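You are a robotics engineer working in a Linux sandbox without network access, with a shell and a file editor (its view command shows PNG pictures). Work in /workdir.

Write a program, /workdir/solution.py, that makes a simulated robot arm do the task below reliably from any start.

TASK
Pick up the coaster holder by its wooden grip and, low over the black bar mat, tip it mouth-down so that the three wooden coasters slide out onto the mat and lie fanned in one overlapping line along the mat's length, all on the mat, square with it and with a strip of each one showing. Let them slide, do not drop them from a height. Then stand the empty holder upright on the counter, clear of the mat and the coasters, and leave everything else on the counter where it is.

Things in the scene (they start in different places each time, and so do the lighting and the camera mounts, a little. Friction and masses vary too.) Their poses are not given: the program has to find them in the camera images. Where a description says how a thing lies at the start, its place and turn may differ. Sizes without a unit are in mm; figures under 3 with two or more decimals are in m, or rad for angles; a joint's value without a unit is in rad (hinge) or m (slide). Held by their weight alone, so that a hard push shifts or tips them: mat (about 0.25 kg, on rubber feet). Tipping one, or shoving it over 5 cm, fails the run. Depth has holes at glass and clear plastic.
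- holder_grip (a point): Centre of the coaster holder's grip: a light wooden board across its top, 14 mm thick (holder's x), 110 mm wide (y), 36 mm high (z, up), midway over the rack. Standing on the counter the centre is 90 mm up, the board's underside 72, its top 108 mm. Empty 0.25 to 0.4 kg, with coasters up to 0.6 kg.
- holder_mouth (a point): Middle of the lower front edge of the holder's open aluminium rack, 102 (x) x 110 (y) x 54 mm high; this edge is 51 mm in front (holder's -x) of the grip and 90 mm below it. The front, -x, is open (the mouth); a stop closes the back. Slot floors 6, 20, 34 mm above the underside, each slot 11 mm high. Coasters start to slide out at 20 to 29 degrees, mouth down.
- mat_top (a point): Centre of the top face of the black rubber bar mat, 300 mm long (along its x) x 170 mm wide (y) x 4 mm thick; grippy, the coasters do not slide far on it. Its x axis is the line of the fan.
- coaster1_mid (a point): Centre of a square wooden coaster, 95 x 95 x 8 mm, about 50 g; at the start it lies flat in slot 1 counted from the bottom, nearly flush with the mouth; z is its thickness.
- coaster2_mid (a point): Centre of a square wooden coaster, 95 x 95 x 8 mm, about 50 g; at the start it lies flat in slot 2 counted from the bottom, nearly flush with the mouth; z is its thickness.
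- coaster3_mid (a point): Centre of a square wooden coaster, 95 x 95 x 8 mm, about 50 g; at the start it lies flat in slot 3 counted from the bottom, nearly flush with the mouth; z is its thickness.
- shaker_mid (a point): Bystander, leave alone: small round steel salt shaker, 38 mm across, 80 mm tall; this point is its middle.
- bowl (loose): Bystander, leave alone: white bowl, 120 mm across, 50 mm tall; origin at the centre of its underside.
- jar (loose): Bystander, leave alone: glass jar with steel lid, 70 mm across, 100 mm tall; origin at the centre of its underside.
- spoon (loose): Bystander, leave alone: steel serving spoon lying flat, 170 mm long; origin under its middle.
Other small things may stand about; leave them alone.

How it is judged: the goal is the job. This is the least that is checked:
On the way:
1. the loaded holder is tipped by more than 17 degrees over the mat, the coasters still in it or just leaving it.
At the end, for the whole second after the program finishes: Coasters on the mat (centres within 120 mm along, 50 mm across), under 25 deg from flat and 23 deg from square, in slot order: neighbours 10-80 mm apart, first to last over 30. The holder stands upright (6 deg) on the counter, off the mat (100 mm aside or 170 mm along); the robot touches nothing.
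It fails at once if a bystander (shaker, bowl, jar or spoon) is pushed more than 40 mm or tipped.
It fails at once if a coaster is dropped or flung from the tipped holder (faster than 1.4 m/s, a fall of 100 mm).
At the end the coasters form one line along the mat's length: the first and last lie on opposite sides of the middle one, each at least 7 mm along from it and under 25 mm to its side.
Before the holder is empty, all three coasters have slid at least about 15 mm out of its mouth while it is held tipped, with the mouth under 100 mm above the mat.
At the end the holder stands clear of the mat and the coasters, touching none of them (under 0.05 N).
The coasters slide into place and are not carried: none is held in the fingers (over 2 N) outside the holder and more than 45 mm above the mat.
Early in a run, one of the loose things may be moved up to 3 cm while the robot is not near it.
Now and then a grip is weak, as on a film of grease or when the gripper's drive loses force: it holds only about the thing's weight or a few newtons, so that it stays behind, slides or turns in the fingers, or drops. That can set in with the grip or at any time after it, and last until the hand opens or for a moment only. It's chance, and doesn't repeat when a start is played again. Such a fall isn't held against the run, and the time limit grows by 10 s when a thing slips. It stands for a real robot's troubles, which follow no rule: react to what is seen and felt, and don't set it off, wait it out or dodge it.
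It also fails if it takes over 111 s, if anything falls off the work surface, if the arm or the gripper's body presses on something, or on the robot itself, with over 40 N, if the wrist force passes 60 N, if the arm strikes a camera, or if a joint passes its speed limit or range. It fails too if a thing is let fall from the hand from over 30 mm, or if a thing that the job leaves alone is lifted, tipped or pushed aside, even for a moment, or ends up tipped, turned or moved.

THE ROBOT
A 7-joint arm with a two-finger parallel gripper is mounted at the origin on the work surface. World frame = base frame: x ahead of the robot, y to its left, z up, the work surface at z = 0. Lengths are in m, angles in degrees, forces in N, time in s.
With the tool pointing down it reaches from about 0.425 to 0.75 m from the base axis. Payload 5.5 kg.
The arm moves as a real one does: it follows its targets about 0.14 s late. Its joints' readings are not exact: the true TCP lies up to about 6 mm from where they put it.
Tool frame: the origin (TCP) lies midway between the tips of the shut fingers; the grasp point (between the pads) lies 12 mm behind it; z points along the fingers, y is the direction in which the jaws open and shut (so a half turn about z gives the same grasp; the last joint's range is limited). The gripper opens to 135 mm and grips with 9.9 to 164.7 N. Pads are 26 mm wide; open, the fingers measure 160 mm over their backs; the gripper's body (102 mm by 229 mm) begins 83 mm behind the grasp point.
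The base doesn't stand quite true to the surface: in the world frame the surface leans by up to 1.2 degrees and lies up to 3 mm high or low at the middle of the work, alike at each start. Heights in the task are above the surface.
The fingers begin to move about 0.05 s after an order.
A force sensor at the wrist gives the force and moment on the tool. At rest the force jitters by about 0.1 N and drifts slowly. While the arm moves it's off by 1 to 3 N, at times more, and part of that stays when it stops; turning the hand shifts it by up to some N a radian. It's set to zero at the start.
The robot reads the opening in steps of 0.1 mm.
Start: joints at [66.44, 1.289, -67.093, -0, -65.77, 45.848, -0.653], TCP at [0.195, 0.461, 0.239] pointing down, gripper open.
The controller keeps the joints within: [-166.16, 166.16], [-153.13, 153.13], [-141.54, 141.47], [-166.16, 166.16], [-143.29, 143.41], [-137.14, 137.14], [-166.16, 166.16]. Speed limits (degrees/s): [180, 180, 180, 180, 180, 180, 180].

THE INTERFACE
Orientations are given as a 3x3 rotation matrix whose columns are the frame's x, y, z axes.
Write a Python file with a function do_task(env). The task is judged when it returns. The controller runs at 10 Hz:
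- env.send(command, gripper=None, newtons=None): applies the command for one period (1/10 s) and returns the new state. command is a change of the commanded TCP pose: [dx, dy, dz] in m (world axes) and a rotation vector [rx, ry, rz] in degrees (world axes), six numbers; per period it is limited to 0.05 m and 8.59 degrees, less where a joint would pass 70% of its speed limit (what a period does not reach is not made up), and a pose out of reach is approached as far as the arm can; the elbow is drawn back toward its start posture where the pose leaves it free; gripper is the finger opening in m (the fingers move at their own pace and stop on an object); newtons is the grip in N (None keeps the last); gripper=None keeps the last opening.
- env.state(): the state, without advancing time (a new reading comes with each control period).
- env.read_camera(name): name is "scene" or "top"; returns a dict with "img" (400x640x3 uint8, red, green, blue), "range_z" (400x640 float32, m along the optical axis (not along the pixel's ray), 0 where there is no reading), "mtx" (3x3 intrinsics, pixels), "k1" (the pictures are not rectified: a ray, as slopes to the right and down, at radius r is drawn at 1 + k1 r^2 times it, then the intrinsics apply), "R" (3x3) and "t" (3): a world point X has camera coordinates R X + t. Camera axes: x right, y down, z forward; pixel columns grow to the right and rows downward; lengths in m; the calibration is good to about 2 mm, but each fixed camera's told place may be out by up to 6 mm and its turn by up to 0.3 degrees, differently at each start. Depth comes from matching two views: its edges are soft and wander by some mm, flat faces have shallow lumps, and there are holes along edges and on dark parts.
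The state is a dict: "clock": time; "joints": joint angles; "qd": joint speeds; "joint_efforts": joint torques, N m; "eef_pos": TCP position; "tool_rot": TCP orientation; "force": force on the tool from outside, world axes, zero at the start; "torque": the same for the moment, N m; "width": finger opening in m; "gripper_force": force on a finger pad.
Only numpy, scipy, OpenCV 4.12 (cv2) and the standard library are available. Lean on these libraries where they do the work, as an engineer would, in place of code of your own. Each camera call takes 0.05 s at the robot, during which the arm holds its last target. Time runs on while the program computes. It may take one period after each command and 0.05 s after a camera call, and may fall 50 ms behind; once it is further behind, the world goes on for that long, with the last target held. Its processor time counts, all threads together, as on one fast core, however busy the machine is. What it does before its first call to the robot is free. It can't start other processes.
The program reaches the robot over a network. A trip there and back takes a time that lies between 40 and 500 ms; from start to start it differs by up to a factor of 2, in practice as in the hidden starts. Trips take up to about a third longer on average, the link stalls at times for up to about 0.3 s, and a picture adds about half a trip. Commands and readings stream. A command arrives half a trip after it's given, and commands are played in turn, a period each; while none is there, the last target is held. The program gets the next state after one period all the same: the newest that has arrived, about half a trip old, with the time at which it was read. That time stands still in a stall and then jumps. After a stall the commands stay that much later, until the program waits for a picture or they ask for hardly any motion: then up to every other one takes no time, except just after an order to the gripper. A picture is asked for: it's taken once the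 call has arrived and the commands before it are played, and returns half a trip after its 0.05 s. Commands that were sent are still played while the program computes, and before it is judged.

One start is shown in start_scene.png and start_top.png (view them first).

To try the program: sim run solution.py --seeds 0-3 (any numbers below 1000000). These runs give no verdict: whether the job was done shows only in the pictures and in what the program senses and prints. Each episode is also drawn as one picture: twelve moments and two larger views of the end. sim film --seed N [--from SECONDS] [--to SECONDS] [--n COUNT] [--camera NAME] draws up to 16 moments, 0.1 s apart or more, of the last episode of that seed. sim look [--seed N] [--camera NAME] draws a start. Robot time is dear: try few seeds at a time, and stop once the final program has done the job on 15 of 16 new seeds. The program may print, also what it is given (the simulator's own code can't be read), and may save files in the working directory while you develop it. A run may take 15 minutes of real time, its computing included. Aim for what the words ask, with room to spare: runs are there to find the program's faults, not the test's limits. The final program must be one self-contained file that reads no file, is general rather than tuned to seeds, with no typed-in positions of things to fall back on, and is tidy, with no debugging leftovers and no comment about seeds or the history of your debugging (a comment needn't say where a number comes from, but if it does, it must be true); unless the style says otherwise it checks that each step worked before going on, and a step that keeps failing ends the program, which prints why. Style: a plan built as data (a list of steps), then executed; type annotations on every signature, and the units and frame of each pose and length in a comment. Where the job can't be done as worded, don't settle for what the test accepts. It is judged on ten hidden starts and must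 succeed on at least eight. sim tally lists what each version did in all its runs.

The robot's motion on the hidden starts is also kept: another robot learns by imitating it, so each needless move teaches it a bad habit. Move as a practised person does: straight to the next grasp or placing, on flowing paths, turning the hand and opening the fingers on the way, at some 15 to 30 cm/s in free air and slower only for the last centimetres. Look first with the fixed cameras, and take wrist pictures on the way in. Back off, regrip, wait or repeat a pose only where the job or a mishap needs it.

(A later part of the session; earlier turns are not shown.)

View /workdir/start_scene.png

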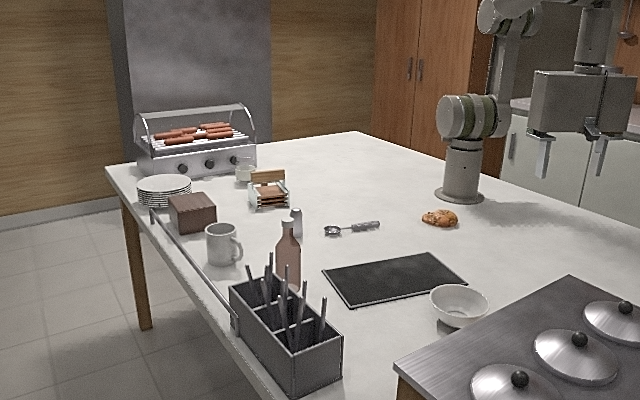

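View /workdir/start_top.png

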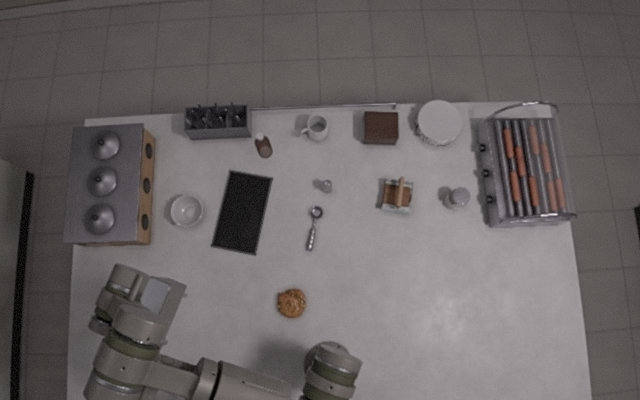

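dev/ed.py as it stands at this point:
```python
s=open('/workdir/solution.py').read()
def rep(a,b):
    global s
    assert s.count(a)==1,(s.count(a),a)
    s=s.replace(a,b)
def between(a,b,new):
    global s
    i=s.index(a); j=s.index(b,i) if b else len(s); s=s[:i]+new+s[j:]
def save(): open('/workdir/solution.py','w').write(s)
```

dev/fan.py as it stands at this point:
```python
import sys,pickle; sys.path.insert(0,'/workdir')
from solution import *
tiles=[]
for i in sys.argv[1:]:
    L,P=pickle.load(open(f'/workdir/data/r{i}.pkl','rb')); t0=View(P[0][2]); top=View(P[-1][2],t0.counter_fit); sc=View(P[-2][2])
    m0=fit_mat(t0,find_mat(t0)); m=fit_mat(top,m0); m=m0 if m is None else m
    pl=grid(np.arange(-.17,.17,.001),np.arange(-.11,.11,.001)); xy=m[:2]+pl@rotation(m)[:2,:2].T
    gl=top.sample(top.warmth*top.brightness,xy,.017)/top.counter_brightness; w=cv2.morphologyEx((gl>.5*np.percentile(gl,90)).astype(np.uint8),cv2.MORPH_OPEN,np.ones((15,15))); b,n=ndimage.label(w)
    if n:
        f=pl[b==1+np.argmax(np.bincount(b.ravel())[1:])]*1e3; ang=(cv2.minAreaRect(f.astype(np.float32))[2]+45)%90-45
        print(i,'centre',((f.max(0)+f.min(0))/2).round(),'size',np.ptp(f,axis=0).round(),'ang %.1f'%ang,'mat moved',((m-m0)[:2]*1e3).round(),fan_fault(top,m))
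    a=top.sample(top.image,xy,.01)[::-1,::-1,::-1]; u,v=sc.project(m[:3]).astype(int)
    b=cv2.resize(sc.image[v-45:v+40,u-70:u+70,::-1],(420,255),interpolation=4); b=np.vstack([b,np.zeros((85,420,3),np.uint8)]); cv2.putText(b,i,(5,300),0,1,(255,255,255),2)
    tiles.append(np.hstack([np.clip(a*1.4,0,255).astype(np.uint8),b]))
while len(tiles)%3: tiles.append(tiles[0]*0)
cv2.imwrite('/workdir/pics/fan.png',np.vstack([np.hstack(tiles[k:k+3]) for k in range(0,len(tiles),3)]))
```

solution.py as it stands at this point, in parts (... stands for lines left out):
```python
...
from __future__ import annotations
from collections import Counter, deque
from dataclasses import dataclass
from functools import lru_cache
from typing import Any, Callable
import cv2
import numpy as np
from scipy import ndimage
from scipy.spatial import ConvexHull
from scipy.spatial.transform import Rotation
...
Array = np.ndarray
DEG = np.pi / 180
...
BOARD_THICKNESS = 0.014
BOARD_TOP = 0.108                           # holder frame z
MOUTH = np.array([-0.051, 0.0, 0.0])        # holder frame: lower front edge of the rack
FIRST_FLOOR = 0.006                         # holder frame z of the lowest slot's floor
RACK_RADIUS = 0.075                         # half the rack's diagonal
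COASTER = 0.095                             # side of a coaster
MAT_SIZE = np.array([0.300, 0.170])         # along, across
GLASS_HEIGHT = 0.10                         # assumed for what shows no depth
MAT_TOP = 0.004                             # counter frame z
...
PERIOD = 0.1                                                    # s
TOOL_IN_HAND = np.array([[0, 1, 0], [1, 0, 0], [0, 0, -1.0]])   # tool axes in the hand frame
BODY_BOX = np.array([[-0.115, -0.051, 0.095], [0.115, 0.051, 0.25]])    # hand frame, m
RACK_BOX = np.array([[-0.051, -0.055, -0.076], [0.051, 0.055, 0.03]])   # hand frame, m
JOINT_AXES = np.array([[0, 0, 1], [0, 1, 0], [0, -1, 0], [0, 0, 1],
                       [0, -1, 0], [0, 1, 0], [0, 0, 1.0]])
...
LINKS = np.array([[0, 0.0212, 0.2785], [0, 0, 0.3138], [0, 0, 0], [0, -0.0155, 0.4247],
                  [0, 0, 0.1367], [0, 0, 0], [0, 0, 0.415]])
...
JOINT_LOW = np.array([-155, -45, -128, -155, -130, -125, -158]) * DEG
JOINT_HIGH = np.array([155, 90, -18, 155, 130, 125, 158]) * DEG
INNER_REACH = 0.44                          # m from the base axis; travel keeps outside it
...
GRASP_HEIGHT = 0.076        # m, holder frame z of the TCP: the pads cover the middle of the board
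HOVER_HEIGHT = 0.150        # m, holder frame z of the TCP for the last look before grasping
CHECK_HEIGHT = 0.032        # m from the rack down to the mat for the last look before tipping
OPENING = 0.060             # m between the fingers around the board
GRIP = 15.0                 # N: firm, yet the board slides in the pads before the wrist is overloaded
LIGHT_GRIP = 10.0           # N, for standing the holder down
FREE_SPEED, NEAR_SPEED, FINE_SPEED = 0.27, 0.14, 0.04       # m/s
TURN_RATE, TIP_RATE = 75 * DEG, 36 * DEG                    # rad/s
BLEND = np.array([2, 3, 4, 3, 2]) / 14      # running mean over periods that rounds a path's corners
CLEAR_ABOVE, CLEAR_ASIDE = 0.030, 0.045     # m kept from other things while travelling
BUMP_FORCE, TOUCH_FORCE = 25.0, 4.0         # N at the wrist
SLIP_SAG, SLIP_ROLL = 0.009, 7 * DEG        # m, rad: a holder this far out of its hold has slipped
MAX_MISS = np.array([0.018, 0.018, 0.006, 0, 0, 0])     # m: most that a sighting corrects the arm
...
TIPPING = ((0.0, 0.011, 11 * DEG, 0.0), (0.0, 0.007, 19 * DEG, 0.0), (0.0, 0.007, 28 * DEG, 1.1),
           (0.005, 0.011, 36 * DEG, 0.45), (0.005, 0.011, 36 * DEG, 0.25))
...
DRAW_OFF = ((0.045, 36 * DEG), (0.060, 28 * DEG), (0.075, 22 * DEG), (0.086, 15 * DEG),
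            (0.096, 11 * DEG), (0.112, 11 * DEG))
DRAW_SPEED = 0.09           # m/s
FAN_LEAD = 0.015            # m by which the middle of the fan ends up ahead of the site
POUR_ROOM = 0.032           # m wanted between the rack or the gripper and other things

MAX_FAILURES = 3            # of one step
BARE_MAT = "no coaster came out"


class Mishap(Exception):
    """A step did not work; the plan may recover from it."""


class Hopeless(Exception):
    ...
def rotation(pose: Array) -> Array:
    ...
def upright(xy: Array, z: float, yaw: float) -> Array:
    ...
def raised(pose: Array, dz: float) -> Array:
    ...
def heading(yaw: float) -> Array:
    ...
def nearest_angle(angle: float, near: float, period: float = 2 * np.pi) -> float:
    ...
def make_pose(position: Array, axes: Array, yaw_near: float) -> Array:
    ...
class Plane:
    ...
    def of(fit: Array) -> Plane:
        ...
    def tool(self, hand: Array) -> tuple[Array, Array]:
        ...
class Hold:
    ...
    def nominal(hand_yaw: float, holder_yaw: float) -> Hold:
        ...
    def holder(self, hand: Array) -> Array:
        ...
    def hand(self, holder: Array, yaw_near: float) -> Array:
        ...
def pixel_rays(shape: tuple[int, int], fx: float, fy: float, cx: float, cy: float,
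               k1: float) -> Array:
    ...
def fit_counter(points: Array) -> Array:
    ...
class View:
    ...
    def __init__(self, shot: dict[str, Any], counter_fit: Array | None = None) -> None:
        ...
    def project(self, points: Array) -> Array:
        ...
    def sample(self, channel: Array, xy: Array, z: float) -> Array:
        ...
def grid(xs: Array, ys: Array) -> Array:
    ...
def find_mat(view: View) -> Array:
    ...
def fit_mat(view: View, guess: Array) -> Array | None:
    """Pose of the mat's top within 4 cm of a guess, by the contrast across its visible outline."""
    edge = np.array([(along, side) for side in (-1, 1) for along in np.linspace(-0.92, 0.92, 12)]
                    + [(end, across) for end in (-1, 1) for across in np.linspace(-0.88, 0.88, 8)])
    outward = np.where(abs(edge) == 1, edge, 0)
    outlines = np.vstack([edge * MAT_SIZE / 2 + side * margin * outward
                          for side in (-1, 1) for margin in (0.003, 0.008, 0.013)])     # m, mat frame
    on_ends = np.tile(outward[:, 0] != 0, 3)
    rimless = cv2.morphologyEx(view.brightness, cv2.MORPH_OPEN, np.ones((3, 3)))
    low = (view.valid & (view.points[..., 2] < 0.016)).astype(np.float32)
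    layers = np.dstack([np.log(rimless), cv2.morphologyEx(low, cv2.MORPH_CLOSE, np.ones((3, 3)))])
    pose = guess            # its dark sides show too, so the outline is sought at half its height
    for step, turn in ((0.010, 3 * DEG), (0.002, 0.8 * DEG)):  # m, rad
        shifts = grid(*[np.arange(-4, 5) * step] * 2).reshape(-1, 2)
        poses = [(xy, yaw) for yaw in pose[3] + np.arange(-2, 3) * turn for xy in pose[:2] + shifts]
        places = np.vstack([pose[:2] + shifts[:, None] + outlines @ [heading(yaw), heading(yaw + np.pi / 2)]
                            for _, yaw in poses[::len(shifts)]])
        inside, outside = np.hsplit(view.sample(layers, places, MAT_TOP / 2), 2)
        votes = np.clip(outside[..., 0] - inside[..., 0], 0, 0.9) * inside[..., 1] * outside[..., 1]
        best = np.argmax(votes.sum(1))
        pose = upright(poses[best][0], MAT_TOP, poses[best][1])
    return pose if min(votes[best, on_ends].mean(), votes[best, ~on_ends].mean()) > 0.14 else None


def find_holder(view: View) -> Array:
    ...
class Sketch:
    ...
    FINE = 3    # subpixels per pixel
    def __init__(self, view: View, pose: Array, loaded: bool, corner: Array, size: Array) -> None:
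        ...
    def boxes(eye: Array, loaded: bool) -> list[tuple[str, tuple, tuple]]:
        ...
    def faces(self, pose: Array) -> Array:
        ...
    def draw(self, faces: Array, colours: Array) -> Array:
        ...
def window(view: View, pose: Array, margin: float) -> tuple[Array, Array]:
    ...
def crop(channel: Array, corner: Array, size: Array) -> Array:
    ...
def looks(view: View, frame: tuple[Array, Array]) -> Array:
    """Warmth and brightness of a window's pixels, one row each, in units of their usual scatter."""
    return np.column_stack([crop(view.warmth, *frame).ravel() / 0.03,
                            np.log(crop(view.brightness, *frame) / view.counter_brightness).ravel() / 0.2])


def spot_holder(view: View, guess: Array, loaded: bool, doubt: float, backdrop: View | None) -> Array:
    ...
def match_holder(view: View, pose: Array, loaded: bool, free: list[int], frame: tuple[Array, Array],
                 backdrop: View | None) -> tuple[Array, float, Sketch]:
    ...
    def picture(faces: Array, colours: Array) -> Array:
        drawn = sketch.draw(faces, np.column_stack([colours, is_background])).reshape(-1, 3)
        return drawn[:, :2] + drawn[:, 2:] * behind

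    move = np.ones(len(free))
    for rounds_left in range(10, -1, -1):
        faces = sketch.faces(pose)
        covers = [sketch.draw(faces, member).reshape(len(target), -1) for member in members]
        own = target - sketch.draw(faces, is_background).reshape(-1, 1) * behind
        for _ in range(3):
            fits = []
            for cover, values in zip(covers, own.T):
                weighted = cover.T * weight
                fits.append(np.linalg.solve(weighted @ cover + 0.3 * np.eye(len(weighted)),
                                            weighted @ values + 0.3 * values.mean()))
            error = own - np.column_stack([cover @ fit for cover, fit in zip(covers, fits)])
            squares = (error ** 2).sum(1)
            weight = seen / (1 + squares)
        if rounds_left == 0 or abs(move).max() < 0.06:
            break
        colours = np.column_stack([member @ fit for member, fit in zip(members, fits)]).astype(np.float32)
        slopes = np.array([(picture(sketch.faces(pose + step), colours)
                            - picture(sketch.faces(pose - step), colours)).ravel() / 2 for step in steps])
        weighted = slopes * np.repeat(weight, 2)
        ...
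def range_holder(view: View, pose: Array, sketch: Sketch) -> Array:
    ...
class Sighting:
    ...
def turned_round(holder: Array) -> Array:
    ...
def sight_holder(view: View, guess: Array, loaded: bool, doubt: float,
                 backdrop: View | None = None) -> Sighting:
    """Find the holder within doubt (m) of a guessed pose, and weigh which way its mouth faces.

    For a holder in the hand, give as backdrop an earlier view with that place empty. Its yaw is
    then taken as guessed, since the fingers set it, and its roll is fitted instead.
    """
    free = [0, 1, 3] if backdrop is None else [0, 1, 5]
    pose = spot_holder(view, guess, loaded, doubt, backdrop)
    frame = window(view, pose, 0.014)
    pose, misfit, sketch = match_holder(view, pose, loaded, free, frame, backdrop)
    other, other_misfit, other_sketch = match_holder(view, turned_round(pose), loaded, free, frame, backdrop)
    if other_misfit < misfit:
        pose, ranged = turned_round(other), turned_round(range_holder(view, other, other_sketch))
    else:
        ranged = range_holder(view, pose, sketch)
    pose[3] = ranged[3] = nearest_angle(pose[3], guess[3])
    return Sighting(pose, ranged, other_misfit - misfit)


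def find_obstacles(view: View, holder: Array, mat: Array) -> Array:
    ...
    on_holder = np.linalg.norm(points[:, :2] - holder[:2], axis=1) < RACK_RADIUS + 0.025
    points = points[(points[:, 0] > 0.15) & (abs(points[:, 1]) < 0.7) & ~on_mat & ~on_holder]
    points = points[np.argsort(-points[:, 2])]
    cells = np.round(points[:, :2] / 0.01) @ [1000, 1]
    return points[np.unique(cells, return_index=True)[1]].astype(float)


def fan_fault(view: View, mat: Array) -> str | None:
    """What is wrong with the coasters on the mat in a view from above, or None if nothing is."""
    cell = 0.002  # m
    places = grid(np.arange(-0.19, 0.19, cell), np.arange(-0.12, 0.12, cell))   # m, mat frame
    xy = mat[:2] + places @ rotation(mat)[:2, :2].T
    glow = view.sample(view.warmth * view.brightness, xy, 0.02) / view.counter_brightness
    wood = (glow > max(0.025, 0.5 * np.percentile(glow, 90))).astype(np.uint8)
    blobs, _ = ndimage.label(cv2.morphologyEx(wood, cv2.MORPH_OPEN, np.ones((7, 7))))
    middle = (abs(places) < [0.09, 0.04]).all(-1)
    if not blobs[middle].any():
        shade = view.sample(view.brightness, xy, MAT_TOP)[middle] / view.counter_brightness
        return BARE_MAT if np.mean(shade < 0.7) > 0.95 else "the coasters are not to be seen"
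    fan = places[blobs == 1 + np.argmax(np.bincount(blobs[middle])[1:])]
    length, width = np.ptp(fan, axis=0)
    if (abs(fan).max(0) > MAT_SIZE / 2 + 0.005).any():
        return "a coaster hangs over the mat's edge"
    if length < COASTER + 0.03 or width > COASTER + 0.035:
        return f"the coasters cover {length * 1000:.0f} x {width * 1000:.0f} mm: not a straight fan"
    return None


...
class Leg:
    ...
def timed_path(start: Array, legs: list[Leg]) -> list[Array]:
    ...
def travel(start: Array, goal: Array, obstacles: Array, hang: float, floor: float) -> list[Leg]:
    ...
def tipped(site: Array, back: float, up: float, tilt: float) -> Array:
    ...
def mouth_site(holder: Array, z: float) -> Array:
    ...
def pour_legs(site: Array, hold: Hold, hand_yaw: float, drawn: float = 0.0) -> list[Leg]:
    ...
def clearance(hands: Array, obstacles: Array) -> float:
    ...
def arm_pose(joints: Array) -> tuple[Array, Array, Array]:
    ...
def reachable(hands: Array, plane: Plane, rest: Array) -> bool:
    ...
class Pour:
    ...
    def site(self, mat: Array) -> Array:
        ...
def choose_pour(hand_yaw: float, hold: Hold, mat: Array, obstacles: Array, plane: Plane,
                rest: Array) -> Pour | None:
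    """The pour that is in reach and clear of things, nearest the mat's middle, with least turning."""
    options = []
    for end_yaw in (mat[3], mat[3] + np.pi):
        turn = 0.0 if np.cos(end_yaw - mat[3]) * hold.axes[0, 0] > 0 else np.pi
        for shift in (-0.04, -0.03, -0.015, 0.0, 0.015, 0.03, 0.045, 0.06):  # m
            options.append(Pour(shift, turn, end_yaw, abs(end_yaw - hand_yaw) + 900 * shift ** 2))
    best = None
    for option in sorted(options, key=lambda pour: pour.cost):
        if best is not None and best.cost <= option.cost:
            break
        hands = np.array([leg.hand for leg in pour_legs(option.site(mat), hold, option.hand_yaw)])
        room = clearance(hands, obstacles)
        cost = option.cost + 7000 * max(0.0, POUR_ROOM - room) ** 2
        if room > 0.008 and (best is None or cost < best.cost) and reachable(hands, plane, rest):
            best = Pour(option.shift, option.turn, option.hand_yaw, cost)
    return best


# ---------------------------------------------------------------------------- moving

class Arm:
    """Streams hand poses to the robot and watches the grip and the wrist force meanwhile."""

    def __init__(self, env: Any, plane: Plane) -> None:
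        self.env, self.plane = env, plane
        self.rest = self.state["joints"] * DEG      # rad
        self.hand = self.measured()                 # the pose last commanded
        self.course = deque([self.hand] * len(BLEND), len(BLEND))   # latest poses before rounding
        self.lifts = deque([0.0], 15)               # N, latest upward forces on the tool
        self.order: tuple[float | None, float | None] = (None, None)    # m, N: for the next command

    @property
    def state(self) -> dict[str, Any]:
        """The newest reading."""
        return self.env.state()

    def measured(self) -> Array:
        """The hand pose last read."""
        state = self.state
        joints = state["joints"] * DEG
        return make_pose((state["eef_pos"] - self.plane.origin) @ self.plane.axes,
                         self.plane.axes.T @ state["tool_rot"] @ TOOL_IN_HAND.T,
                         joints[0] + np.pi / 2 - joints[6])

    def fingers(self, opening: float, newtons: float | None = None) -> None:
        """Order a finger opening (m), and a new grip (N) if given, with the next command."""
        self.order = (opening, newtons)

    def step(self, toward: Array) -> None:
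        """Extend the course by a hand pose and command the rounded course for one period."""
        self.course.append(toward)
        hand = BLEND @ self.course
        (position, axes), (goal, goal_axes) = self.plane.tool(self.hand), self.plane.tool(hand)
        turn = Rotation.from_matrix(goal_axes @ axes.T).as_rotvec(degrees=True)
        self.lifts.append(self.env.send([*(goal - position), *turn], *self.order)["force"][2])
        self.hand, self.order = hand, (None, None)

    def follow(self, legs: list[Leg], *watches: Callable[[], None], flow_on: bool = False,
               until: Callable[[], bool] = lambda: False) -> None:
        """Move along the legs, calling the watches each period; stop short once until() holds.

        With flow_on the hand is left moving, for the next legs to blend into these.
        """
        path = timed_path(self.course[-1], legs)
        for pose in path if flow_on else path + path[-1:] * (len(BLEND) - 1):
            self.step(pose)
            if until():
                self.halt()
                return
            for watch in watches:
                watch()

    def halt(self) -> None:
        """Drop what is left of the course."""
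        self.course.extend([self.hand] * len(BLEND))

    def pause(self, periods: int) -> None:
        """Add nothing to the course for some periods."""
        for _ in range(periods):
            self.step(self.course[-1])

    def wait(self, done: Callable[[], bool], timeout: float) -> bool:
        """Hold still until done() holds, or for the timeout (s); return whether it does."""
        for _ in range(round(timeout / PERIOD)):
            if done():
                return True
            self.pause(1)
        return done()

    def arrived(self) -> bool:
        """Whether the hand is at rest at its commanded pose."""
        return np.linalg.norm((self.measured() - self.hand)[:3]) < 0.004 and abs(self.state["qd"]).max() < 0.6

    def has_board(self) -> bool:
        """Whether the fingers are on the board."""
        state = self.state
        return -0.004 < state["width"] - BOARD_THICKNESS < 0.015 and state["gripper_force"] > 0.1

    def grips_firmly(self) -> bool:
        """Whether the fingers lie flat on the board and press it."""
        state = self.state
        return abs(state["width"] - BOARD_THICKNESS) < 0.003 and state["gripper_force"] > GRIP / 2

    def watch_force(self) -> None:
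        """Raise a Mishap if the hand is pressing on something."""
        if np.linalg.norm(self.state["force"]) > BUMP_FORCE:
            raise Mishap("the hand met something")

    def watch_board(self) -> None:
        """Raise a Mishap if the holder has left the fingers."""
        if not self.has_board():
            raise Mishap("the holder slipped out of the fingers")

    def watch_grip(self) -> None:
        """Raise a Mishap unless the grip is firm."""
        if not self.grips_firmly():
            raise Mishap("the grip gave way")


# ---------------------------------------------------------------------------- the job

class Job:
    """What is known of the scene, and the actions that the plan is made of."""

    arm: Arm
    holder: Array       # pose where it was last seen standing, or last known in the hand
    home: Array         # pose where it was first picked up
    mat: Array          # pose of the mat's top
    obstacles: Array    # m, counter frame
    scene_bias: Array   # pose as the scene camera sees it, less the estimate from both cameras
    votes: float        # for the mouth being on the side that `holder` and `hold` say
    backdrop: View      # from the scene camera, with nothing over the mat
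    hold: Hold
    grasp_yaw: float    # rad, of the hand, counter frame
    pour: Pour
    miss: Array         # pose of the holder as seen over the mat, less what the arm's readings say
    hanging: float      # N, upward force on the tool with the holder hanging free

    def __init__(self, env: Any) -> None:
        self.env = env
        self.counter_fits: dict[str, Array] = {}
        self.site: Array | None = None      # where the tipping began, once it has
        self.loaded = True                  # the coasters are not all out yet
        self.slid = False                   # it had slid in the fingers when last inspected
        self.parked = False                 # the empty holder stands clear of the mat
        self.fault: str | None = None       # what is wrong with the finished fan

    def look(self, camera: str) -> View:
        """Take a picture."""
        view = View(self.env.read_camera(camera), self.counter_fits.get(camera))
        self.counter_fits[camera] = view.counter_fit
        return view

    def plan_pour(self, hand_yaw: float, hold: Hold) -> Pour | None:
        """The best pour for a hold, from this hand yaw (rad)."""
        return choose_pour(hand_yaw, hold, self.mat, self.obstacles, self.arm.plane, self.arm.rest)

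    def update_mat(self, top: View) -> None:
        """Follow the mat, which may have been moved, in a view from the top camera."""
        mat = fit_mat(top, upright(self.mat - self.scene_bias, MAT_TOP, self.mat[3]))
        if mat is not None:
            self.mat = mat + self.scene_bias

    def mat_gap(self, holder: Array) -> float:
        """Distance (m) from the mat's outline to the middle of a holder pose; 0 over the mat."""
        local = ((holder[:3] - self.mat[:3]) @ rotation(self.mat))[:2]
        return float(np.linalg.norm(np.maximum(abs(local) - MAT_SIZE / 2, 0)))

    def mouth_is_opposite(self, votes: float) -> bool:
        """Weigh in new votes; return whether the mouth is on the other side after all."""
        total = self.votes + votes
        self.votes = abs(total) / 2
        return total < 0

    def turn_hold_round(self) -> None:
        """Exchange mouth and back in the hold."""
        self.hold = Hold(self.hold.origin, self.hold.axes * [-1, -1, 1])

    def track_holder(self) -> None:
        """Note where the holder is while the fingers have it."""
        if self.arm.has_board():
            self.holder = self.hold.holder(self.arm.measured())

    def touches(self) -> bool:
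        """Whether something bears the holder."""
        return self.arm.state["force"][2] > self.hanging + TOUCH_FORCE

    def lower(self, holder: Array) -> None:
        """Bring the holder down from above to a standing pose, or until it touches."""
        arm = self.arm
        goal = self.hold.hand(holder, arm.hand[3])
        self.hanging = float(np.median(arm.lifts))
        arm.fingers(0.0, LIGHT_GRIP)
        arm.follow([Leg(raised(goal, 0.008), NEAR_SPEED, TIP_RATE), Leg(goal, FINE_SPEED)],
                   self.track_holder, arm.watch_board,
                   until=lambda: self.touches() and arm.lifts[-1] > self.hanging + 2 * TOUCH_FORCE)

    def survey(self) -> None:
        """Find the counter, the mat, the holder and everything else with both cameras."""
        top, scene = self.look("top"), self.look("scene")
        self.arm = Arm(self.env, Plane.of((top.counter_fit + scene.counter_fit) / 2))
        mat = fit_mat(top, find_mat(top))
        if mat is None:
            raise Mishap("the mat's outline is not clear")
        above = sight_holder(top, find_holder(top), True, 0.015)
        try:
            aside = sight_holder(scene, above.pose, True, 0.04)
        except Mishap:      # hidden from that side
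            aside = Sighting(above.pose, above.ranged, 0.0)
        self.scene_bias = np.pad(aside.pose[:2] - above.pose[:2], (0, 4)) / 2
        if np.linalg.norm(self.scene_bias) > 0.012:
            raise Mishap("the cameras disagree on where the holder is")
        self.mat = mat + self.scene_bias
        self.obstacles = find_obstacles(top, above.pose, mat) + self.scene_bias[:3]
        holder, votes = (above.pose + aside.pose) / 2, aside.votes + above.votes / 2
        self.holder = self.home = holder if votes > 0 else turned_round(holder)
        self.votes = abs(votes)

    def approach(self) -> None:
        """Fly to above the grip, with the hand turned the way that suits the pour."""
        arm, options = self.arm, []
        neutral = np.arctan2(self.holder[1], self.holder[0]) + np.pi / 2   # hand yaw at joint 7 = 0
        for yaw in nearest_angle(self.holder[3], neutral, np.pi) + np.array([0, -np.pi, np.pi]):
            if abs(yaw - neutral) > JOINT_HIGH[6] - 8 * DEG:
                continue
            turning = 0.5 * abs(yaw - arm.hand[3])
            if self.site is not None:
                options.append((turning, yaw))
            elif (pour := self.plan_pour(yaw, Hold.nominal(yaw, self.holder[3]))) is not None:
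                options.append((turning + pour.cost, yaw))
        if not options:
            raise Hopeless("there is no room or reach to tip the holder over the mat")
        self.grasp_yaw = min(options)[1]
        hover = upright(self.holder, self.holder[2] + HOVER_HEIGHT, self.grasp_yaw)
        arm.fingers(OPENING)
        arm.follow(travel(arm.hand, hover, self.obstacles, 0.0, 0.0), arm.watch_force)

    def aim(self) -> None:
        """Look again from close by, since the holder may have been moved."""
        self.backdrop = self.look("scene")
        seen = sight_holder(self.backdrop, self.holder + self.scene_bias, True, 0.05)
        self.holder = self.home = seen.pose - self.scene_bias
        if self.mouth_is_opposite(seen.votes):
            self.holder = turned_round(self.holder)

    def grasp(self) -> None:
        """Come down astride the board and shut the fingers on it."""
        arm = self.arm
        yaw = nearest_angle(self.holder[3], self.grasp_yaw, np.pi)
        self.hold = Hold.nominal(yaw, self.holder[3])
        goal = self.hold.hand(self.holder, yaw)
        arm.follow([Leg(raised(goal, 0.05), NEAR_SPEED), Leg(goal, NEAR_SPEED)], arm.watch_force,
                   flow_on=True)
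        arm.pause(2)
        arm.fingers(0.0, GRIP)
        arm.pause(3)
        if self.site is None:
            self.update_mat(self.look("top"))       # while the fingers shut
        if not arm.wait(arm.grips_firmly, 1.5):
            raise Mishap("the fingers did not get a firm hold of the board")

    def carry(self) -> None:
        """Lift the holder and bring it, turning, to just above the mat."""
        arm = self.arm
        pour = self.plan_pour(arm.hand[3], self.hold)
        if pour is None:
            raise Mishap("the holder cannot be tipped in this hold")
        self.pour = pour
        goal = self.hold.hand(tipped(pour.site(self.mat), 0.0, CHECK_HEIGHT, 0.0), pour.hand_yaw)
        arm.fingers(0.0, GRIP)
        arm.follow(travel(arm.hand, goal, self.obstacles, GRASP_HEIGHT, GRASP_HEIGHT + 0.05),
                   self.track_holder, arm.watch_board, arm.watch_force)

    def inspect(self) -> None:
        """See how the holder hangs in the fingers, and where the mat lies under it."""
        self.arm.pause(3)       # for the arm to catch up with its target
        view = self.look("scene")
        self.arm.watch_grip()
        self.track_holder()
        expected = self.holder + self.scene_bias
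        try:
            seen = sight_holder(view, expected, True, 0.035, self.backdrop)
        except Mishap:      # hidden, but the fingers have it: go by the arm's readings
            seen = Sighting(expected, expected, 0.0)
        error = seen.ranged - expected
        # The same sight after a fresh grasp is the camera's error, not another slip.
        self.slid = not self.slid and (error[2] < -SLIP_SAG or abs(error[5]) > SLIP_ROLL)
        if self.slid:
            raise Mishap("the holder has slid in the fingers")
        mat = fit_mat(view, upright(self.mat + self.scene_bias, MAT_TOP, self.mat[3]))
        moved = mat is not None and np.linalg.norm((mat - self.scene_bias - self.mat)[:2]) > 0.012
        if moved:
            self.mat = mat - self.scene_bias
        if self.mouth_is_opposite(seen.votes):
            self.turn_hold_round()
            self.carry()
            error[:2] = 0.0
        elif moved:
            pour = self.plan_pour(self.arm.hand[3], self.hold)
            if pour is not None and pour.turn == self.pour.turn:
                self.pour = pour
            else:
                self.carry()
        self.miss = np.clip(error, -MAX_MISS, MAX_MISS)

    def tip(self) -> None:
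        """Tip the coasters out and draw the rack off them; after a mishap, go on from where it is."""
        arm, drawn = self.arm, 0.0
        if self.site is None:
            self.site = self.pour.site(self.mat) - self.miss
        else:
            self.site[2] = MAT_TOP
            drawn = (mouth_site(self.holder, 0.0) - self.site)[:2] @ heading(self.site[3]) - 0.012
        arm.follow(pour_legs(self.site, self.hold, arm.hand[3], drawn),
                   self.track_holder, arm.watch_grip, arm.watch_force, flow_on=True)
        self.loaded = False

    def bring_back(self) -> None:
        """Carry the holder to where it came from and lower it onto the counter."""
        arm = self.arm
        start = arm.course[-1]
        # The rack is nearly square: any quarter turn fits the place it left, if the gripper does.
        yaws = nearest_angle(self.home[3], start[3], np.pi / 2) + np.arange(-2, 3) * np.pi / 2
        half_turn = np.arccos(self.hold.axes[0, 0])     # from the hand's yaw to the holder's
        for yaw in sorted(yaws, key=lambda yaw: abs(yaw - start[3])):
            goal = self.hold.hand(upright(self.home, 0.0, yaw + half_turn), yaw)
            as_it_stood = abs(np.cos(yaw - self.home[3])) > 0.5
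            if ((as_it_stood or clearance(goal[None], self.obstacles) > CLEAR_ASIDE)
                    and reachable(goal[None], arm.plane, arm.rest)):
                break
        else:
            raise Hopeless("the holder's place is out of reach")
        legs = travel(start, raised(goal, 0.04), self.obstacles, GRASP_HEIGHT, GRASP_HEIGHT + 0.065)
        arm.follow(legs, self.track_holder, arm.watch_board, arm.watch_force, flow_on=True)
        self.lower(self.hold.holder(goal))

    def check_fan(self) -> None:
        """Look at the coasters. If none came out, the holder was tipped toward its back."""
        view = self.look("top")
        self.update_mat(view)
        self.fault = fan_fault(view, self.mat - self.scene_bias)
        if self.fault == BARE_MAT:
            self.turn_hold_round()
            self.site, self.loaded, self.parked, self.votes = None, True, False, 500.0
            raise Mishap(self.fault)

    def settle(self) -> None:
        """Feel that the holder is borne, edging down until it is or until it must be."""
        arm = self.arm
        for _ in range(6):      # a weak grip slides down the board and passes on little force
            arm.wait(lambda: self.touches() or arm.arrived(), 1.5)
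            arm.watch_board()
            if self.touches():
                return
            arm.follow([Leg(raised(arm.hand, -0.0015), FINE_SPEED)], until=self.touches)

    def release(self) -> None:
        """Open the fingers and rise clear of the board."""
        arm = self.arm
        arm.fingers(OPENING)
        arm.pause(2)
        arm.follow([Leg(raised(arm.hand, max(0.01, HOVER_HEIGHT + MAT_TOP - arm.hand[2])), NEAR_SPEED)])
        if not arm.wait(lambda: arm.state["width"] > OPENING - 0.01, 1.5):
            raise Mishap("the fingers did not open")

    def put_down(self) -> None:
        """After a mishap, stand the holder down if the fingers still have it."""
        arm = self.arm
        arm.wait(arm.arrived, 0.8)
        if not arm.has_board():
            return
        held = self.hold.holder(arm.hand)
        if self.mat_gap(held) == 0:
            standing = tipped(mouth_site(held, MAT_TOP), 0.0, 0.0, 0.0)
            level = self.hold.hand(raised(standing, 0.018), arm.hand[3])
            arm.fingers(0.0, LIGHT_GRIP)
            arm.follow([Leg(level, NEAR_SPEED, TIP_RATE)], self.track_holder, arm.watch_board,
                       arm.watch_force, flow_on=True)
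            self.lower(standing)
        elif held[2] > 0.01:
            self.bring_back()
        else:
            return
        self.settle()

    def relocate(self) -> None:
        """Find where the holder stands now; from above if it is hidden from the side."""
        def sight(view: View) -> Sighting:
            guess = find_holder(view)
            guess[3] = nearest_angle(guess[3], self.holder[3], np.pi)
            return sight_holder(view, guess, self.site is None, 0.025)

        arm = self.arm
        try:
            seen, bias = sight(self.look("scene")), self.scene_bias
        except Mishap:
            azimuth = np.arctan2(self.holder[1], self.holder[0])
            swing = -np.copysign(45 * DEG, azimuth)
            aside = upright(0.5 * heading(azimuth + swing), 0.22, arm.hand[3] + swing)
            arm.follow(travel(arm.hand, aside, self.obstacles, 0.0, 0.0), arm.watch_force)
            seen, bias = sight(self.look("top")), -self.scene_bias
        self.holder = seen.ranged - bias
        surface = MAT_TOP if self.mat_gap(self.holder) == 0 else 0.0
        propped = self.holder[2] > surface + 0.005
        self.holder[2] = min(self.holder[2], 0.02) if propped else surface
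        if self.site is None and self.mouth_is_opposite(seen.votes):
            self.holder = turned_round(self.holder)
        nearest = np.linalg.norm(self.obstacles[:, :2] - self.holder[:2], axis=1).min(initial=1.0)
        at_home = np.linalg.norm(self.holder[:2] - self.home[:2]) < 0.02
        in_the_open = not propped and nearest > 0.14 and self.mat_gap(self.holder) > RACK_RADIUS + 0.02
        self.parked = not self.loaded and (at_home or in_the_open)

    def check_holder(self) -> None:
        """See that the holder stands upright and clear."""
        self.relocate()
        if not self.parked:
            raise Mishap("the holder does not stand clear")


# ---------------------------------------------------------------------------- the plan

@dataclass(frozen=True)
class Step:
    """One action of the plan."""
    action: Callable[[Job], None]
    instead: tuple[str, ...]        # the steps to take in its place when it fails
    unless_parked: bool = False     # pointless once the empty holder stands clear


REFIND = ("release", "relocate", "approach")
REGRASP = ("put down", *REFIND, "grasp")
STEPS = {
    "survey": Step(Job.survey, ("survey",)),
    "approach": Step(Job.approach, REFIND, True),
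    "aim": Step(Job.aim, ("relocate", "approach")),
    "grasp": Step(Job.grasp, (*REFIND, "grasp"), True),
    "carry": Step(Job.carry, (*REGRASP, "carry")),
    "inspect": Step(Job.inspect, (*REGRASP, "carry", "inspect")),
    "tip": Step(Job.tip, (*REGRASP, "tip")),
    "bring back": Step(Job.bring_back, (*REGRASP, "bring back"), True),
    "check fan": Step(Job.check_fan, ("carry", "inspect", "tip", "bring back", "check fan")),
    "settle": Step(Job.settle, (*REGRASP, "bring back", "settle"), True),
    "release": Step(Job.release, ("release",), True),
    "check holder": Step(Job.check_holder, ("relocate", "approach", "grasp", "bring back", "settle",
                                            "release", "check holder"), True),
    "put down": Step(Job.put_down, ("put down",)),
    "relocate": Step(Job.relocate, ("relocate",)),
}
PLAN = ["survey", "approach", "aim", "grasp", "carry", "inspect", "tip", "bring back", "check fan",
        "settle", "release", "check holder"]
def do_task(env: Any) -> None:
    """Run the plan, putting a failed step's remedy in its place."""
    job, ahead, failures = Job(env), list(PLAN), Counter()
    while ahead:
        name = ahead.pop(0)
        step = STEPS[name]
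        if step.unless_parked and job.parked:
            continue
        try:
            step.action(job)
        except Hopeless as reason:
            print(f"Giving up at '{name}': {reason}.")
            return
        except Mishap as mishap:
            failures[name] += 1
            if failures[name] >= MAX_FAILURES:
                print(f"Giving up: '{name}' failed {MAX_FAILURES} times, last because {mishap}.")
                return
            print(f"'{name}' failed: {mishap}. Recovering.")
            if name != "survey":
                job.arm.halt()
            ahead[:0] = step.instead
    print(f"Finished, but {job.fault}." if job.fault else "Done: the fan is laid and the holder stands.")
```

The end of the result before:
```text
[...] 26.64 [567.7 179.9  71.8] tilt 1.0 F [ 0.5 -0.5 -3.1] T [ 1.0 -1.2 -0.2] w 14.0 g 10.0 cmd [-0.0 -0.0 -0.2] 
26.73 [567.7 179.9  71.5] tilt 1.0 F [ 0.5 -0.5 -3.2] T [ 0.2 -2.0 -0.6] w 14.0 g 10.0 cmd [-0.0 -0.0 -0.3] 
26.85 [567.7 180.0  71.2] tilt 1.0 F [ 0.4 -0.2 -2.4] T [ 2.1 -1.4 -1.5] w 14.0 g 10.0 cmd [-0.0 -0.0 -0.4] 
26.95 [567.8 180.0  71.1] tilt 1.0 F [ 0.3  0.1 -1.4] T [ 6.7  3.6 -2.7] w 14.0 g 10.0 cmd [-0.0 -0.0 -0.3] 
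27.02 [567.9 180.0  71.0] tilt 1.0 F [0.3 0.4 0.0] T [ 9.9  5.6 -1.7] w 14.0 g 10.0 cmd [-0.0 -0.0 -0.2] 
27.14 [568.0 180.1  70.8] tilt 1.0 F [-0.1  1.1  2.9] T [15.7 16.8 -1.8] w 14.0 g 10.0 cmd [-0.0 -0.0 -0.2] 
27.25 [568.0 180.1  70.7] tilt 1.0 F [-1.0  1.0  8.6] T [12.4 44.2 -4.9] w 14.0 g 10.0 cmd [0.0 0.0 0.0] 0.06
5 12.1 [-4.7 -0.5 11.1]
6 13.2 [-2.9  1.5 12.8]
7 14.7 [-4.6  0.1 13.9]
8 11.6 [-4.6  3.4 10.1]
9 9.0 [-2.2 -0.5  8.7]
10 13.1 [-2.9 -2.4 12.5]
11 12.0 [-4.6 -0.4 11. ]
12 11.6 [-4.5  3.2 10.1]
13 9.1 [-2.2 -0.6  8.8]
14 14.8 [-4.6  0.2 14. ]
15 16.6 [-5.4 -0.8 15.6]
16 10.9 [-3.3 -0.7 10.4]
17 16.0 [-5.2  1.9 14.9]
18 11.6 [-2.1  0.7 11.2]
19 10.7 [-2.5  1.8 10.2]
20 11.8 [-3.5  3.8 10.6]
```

```bash
cd /workdir/dev; python3 - <<'E'
from ed import *
rep('''        arm, drawn = self.arm, 0.0
''','''        arm, lift, drawn = self.arm, [], 0.0
''')
rep('''            self.site[2] = MAT_TOP
''','''            self.site[2] = MAT_TOP
            lift = [Leg(raised(arm.hand, 0.008), FINE_SPEED)]
''')
rep("arm.follow(pour_legs(self.site","arm.follow(lift + pour_legs(self.site")
rep("        arm.pause(2)\n        arm.fingers(0.0, GRIP)","        arm.pause(3)\n        arm.fingers(0.0, GRIP)")
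rep('''        arm.follow([Leg(raised(goal, 0.008), NEAR_SPEED, TIP_RATE), Leg(goal, FINE_SPEED)],
                   self.track_holder, arm.watch_board,
                   until=lambda: self.touches() and arm.lifts[-1] > self.hanging + 2 * TOUCH_FORCE)''','''        legs = [Leg(raised(goal, 0.008), NEAR_SPEED, TIP_RATE), Leg(raised(goal, -0.0006), FINE_SPEED)]
        arm.follow(legs, self.track_holder, arm.watch_board,
                   until=lambda: arm.lifts[-1] > self.hanging + 2 * TOUCH_FORCE)''')
between('''        try:
            aside = sight''',"        self.mat = mat + self.scene_bias\n        self.obst",'''        try:
            aside = sight_holder(scene, above.pose, True, 0.04)
        except Mishap:
            aside = None
        if aside is None or np.linalg.norm((aside.pose - above.pose)[:2]) > 0.025:
            aside = Sighting(above.pose, above.ranged, 0.0)     # hidden from the side
        self.scene_bias = np.pad(aside.pose[:2] - above.pose[:2], (0, 4)) / 2
''')
rep('''        poses = [(xy, yaw) for yaw in pose[3] + np.arange(-2, 3) * turn for xy in pose[:2] + shifts]
        places = np.vstack([pose[:2] + shifts[:, None] + outlines @ [heading(yaw), heading(yaw + np.pi / 2)]
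                            for _, yaw in poses[::len(shifts)]])
''','''        centres, yaws = pose[:2] + shifts, pose[3] + np.arange(-2, 3) * turn
        places = np.vstack([centres[:, None] + outlines @ [heading(yaw), heading(yaw + np.pi / 2)]
                            for yaw in yaws])
''')
rep("upright(poses[best][0], MAT_TOP, poses[best][1])","upright(centres[best % len(centres)], MAT_TOP, yaws[best // len(centres)])")
rep('''    return np.column_stack([crop(view.warmth, *frame).ravel() / 0.03,
                            np.log(crop(view.brightness, *frame) / view.counter_brightness).ravel() / 0.2])''','''    shade = np.log(crop(view.brightness, *frame) / view.counter_brightness)
    return np.column_stack([crop(view.warmth, *frame).ravel() / 0.03, shade.ravel() / 0.2])''')
rep("for member, fit in zip(members, fits)]).astype(np.float32)","for member, fit in zip(members, fits)])")
rep("drawn = sketch.draw(faces, np.column_stack([colours, is_background])).reshape(-1, 3)","layers = np.column_stack([colours, is_background]).astype(np.float32)\n        drawn = sketch.draw(faces, layers).reshape(-1, 3)")
rep("- picture(sketch.faces(pose - step), colours)).ravel() / 2 for step in steps])","- picture(sketch.faces(pose - step), colours)).ravel() / 2\n                           for step in steps])")
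rep("match_holder(view, turned_round(pose), loaded, free, frame, backdrop)","match_holder(view, turned_round(pose), loaded, free, frame,\n                                                     backdrop)")
rep('''        return np.linalg.norm((self.measured() - self.hand)[:3]) < 0.004 and abs(self.state["qd"]).max() < 0.6''','''        near = np.linalg.norm((self.measured() - self.hand)[:3]) < 0.004    # m
        return near and abs(self.state["qd"]).max() < 0.6                   # deg/s''')
rep('''def fan_fault(view: View, mat: Array) -> str | None:
    """What is wrong with the coasters on the mat in a view from above, or None if nothing is."""''','''def judge_fan(view: View, mat: Array) -> tuple[bool, str]:
    """Whether the coasters lie fanned on the mat (a pose) in a view from above, and how they lie."""''')
between("        return BARE_MAT if","# ------",'''        return False, BARE_MAT if np.mean(shade < 0.7) > 0.95 else "the coasters are not to be seen"
    fan = places[blobs == 1 + np.argmax(np.bincount(blobs[middle])[1:])]
    length, width = np.ptp(fan, axis=0) + cell
    margin = (MAT_SIZE / 2 - abs(fan).max(0)).min()
    good = margin >= 0 and 0.03 < length - COASTER < 0.15 and width < COASTER + 0.03
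    return good, (f"the coasters cover {length * 1000:.0f} x {width * 1000:.0f} mm, "
                  f"{margin * 1000:.0f} mm inside the mat's edge")


''')
rep("        self.fault: str | None = None       # what is wrong with the finished fan\n",'        self.fanned, self.fan = False, ""   # whether the fan is as asked, and how it lies\n')
rep('''        self.fault = fan_fault(view, self.mat - self.scene_bias)
        if self.fault == BARE_MAT:''','''        self.fanned, self.fan = judge_fan(view, self.mat - self.scene_bias)
        if self.fan == BARE_MAT:''')
rep("raise Mishap(self.fault)","raise Mishap(self.fan)")
rep("None, True, False, 500.0","None, True, False, SURE_VOTES")
rep('BARE_MAT = "no','SURE_VOTES = 500.0          # as many as a clear sight of the holder\'s mouth or back gives\nBARE_MAT = "no')
rep('''    print(f"Finished, but {job.fault}." if job.fault else "Done: the fan is laid and the holder stands.")''','''    print(f"{'Done' if job.fanned else 'The fan is not as asked'}: {job.fan}. The holder stands clear.")''')
rep('''    "settle": Step(Job.settle, (*REGRASP, "bring back", "settle"), True),''','''    "settle": Step(Job.settle, (*REGRASP, "bring back", "settle"), True),''')
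save()
E
sed -i 's/fan_fault/judge_fan/' fan.py; cd ..; python3 dev/fan.py 19 20; awk 'length>105' solution.py; sim run solution.py --seeds 100-103
cat > dev/ends.py <<'E'
import cv2,numpy as np,sys,glob,re
T=[]
for s in sys.argv[1:]:
    f=max(glob.glob(f'/workdir/pics/film_*_{s}.png'),key=lambda p:int(p.split('_')[1])); im=cv2.imread(f)
    a=cv2.resize(im[800:1010,140:460],(480,315),interpolation=4); b=cv2.resize(im[820:1030,760:1080],(480,315),interpolation=4); t=np.hstack([a,b]); cv2.putText(t,s,(5,25),0,.9,(0,0,255),2); T.append(t)
cv2.imwrite('/workdir/pics/ends.png',np.vstack([np.hstack(T[k:k+2]) for k in range(0,len(T),2)]))
E
python3 dev/ends.py 100 101 102 103
```

View /workdir/pics/ends.png

```text
19 centre [-9. -5.] size [172. 102.] ang 0.0 mat moved [ -8. -28.] (np.True_, "the coasters cover 174 x 104 mm, 29 mm inside the mat's edge")
20 centre [15.  5.] size [149. 101.] ang 1.1 mat moved [ 20. -12.] (np.True_, "the coasters cover 150 x 102 mm, 31 mm inside the mat's edge")
seed 100: ran (18.93 s, 0.2 s of it while the program computed)
  peaks (forces smoothed over 0.04 s; joint_speed as a share of its limit): {'wrist_N': 21.32, 'joint_speed': 0.34}
  printed:
    Done: the coasters cover 148 x 100 mm, 33 mm inside the mat's edge. The holder stands clear.
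seed 101: ran (19.12 s, 0.26 s of it while the program computed)
  peaks (forces smoothed over 0.04 s; joint_speed as a share of its limit): {'wrist_N': 6.62, 'joint_speed': 0.27}
  printed:
    Done: the coasters cover 154 x 100 mm, 22 mm inside the mat's edge. The holder stands clear.
seed 102: ran (20.49 s, 0.23 s of it while the program computed)
  peaks (forces smoothed over 0.04 s; joint_speed as a share of its limit): {'wrist_N': 7.01, 'joint_speed': 0.33}
  printed:
    Done: the coasters cover 146 x 104 mm, 31 mm inside the mat's edge. The holder stands clear.
seed 103: ran (18.08 s, 0.26 s of it while the program computed)
  peaks (forces smoothed over 0.04 s; joint_speed as a share of its limit): {'wrist_N': 6.89, 'joint_speed': 0.32}
  printed:
    Done: the coasters cover 166 x 106 mm, 27 mm inside the mat's edge. The holder stands clear.
seed 100 drawn, picture: /workdir/pics/film_61_100.png
seed 101 drawn, picture: /workdir/pics/film_61_101.png
seed 102 drawn, picture: /workdir/pics/film_61_102.png
seed 103 drawn, picture: /workdir/pics/film_61_103.png
4 run
```

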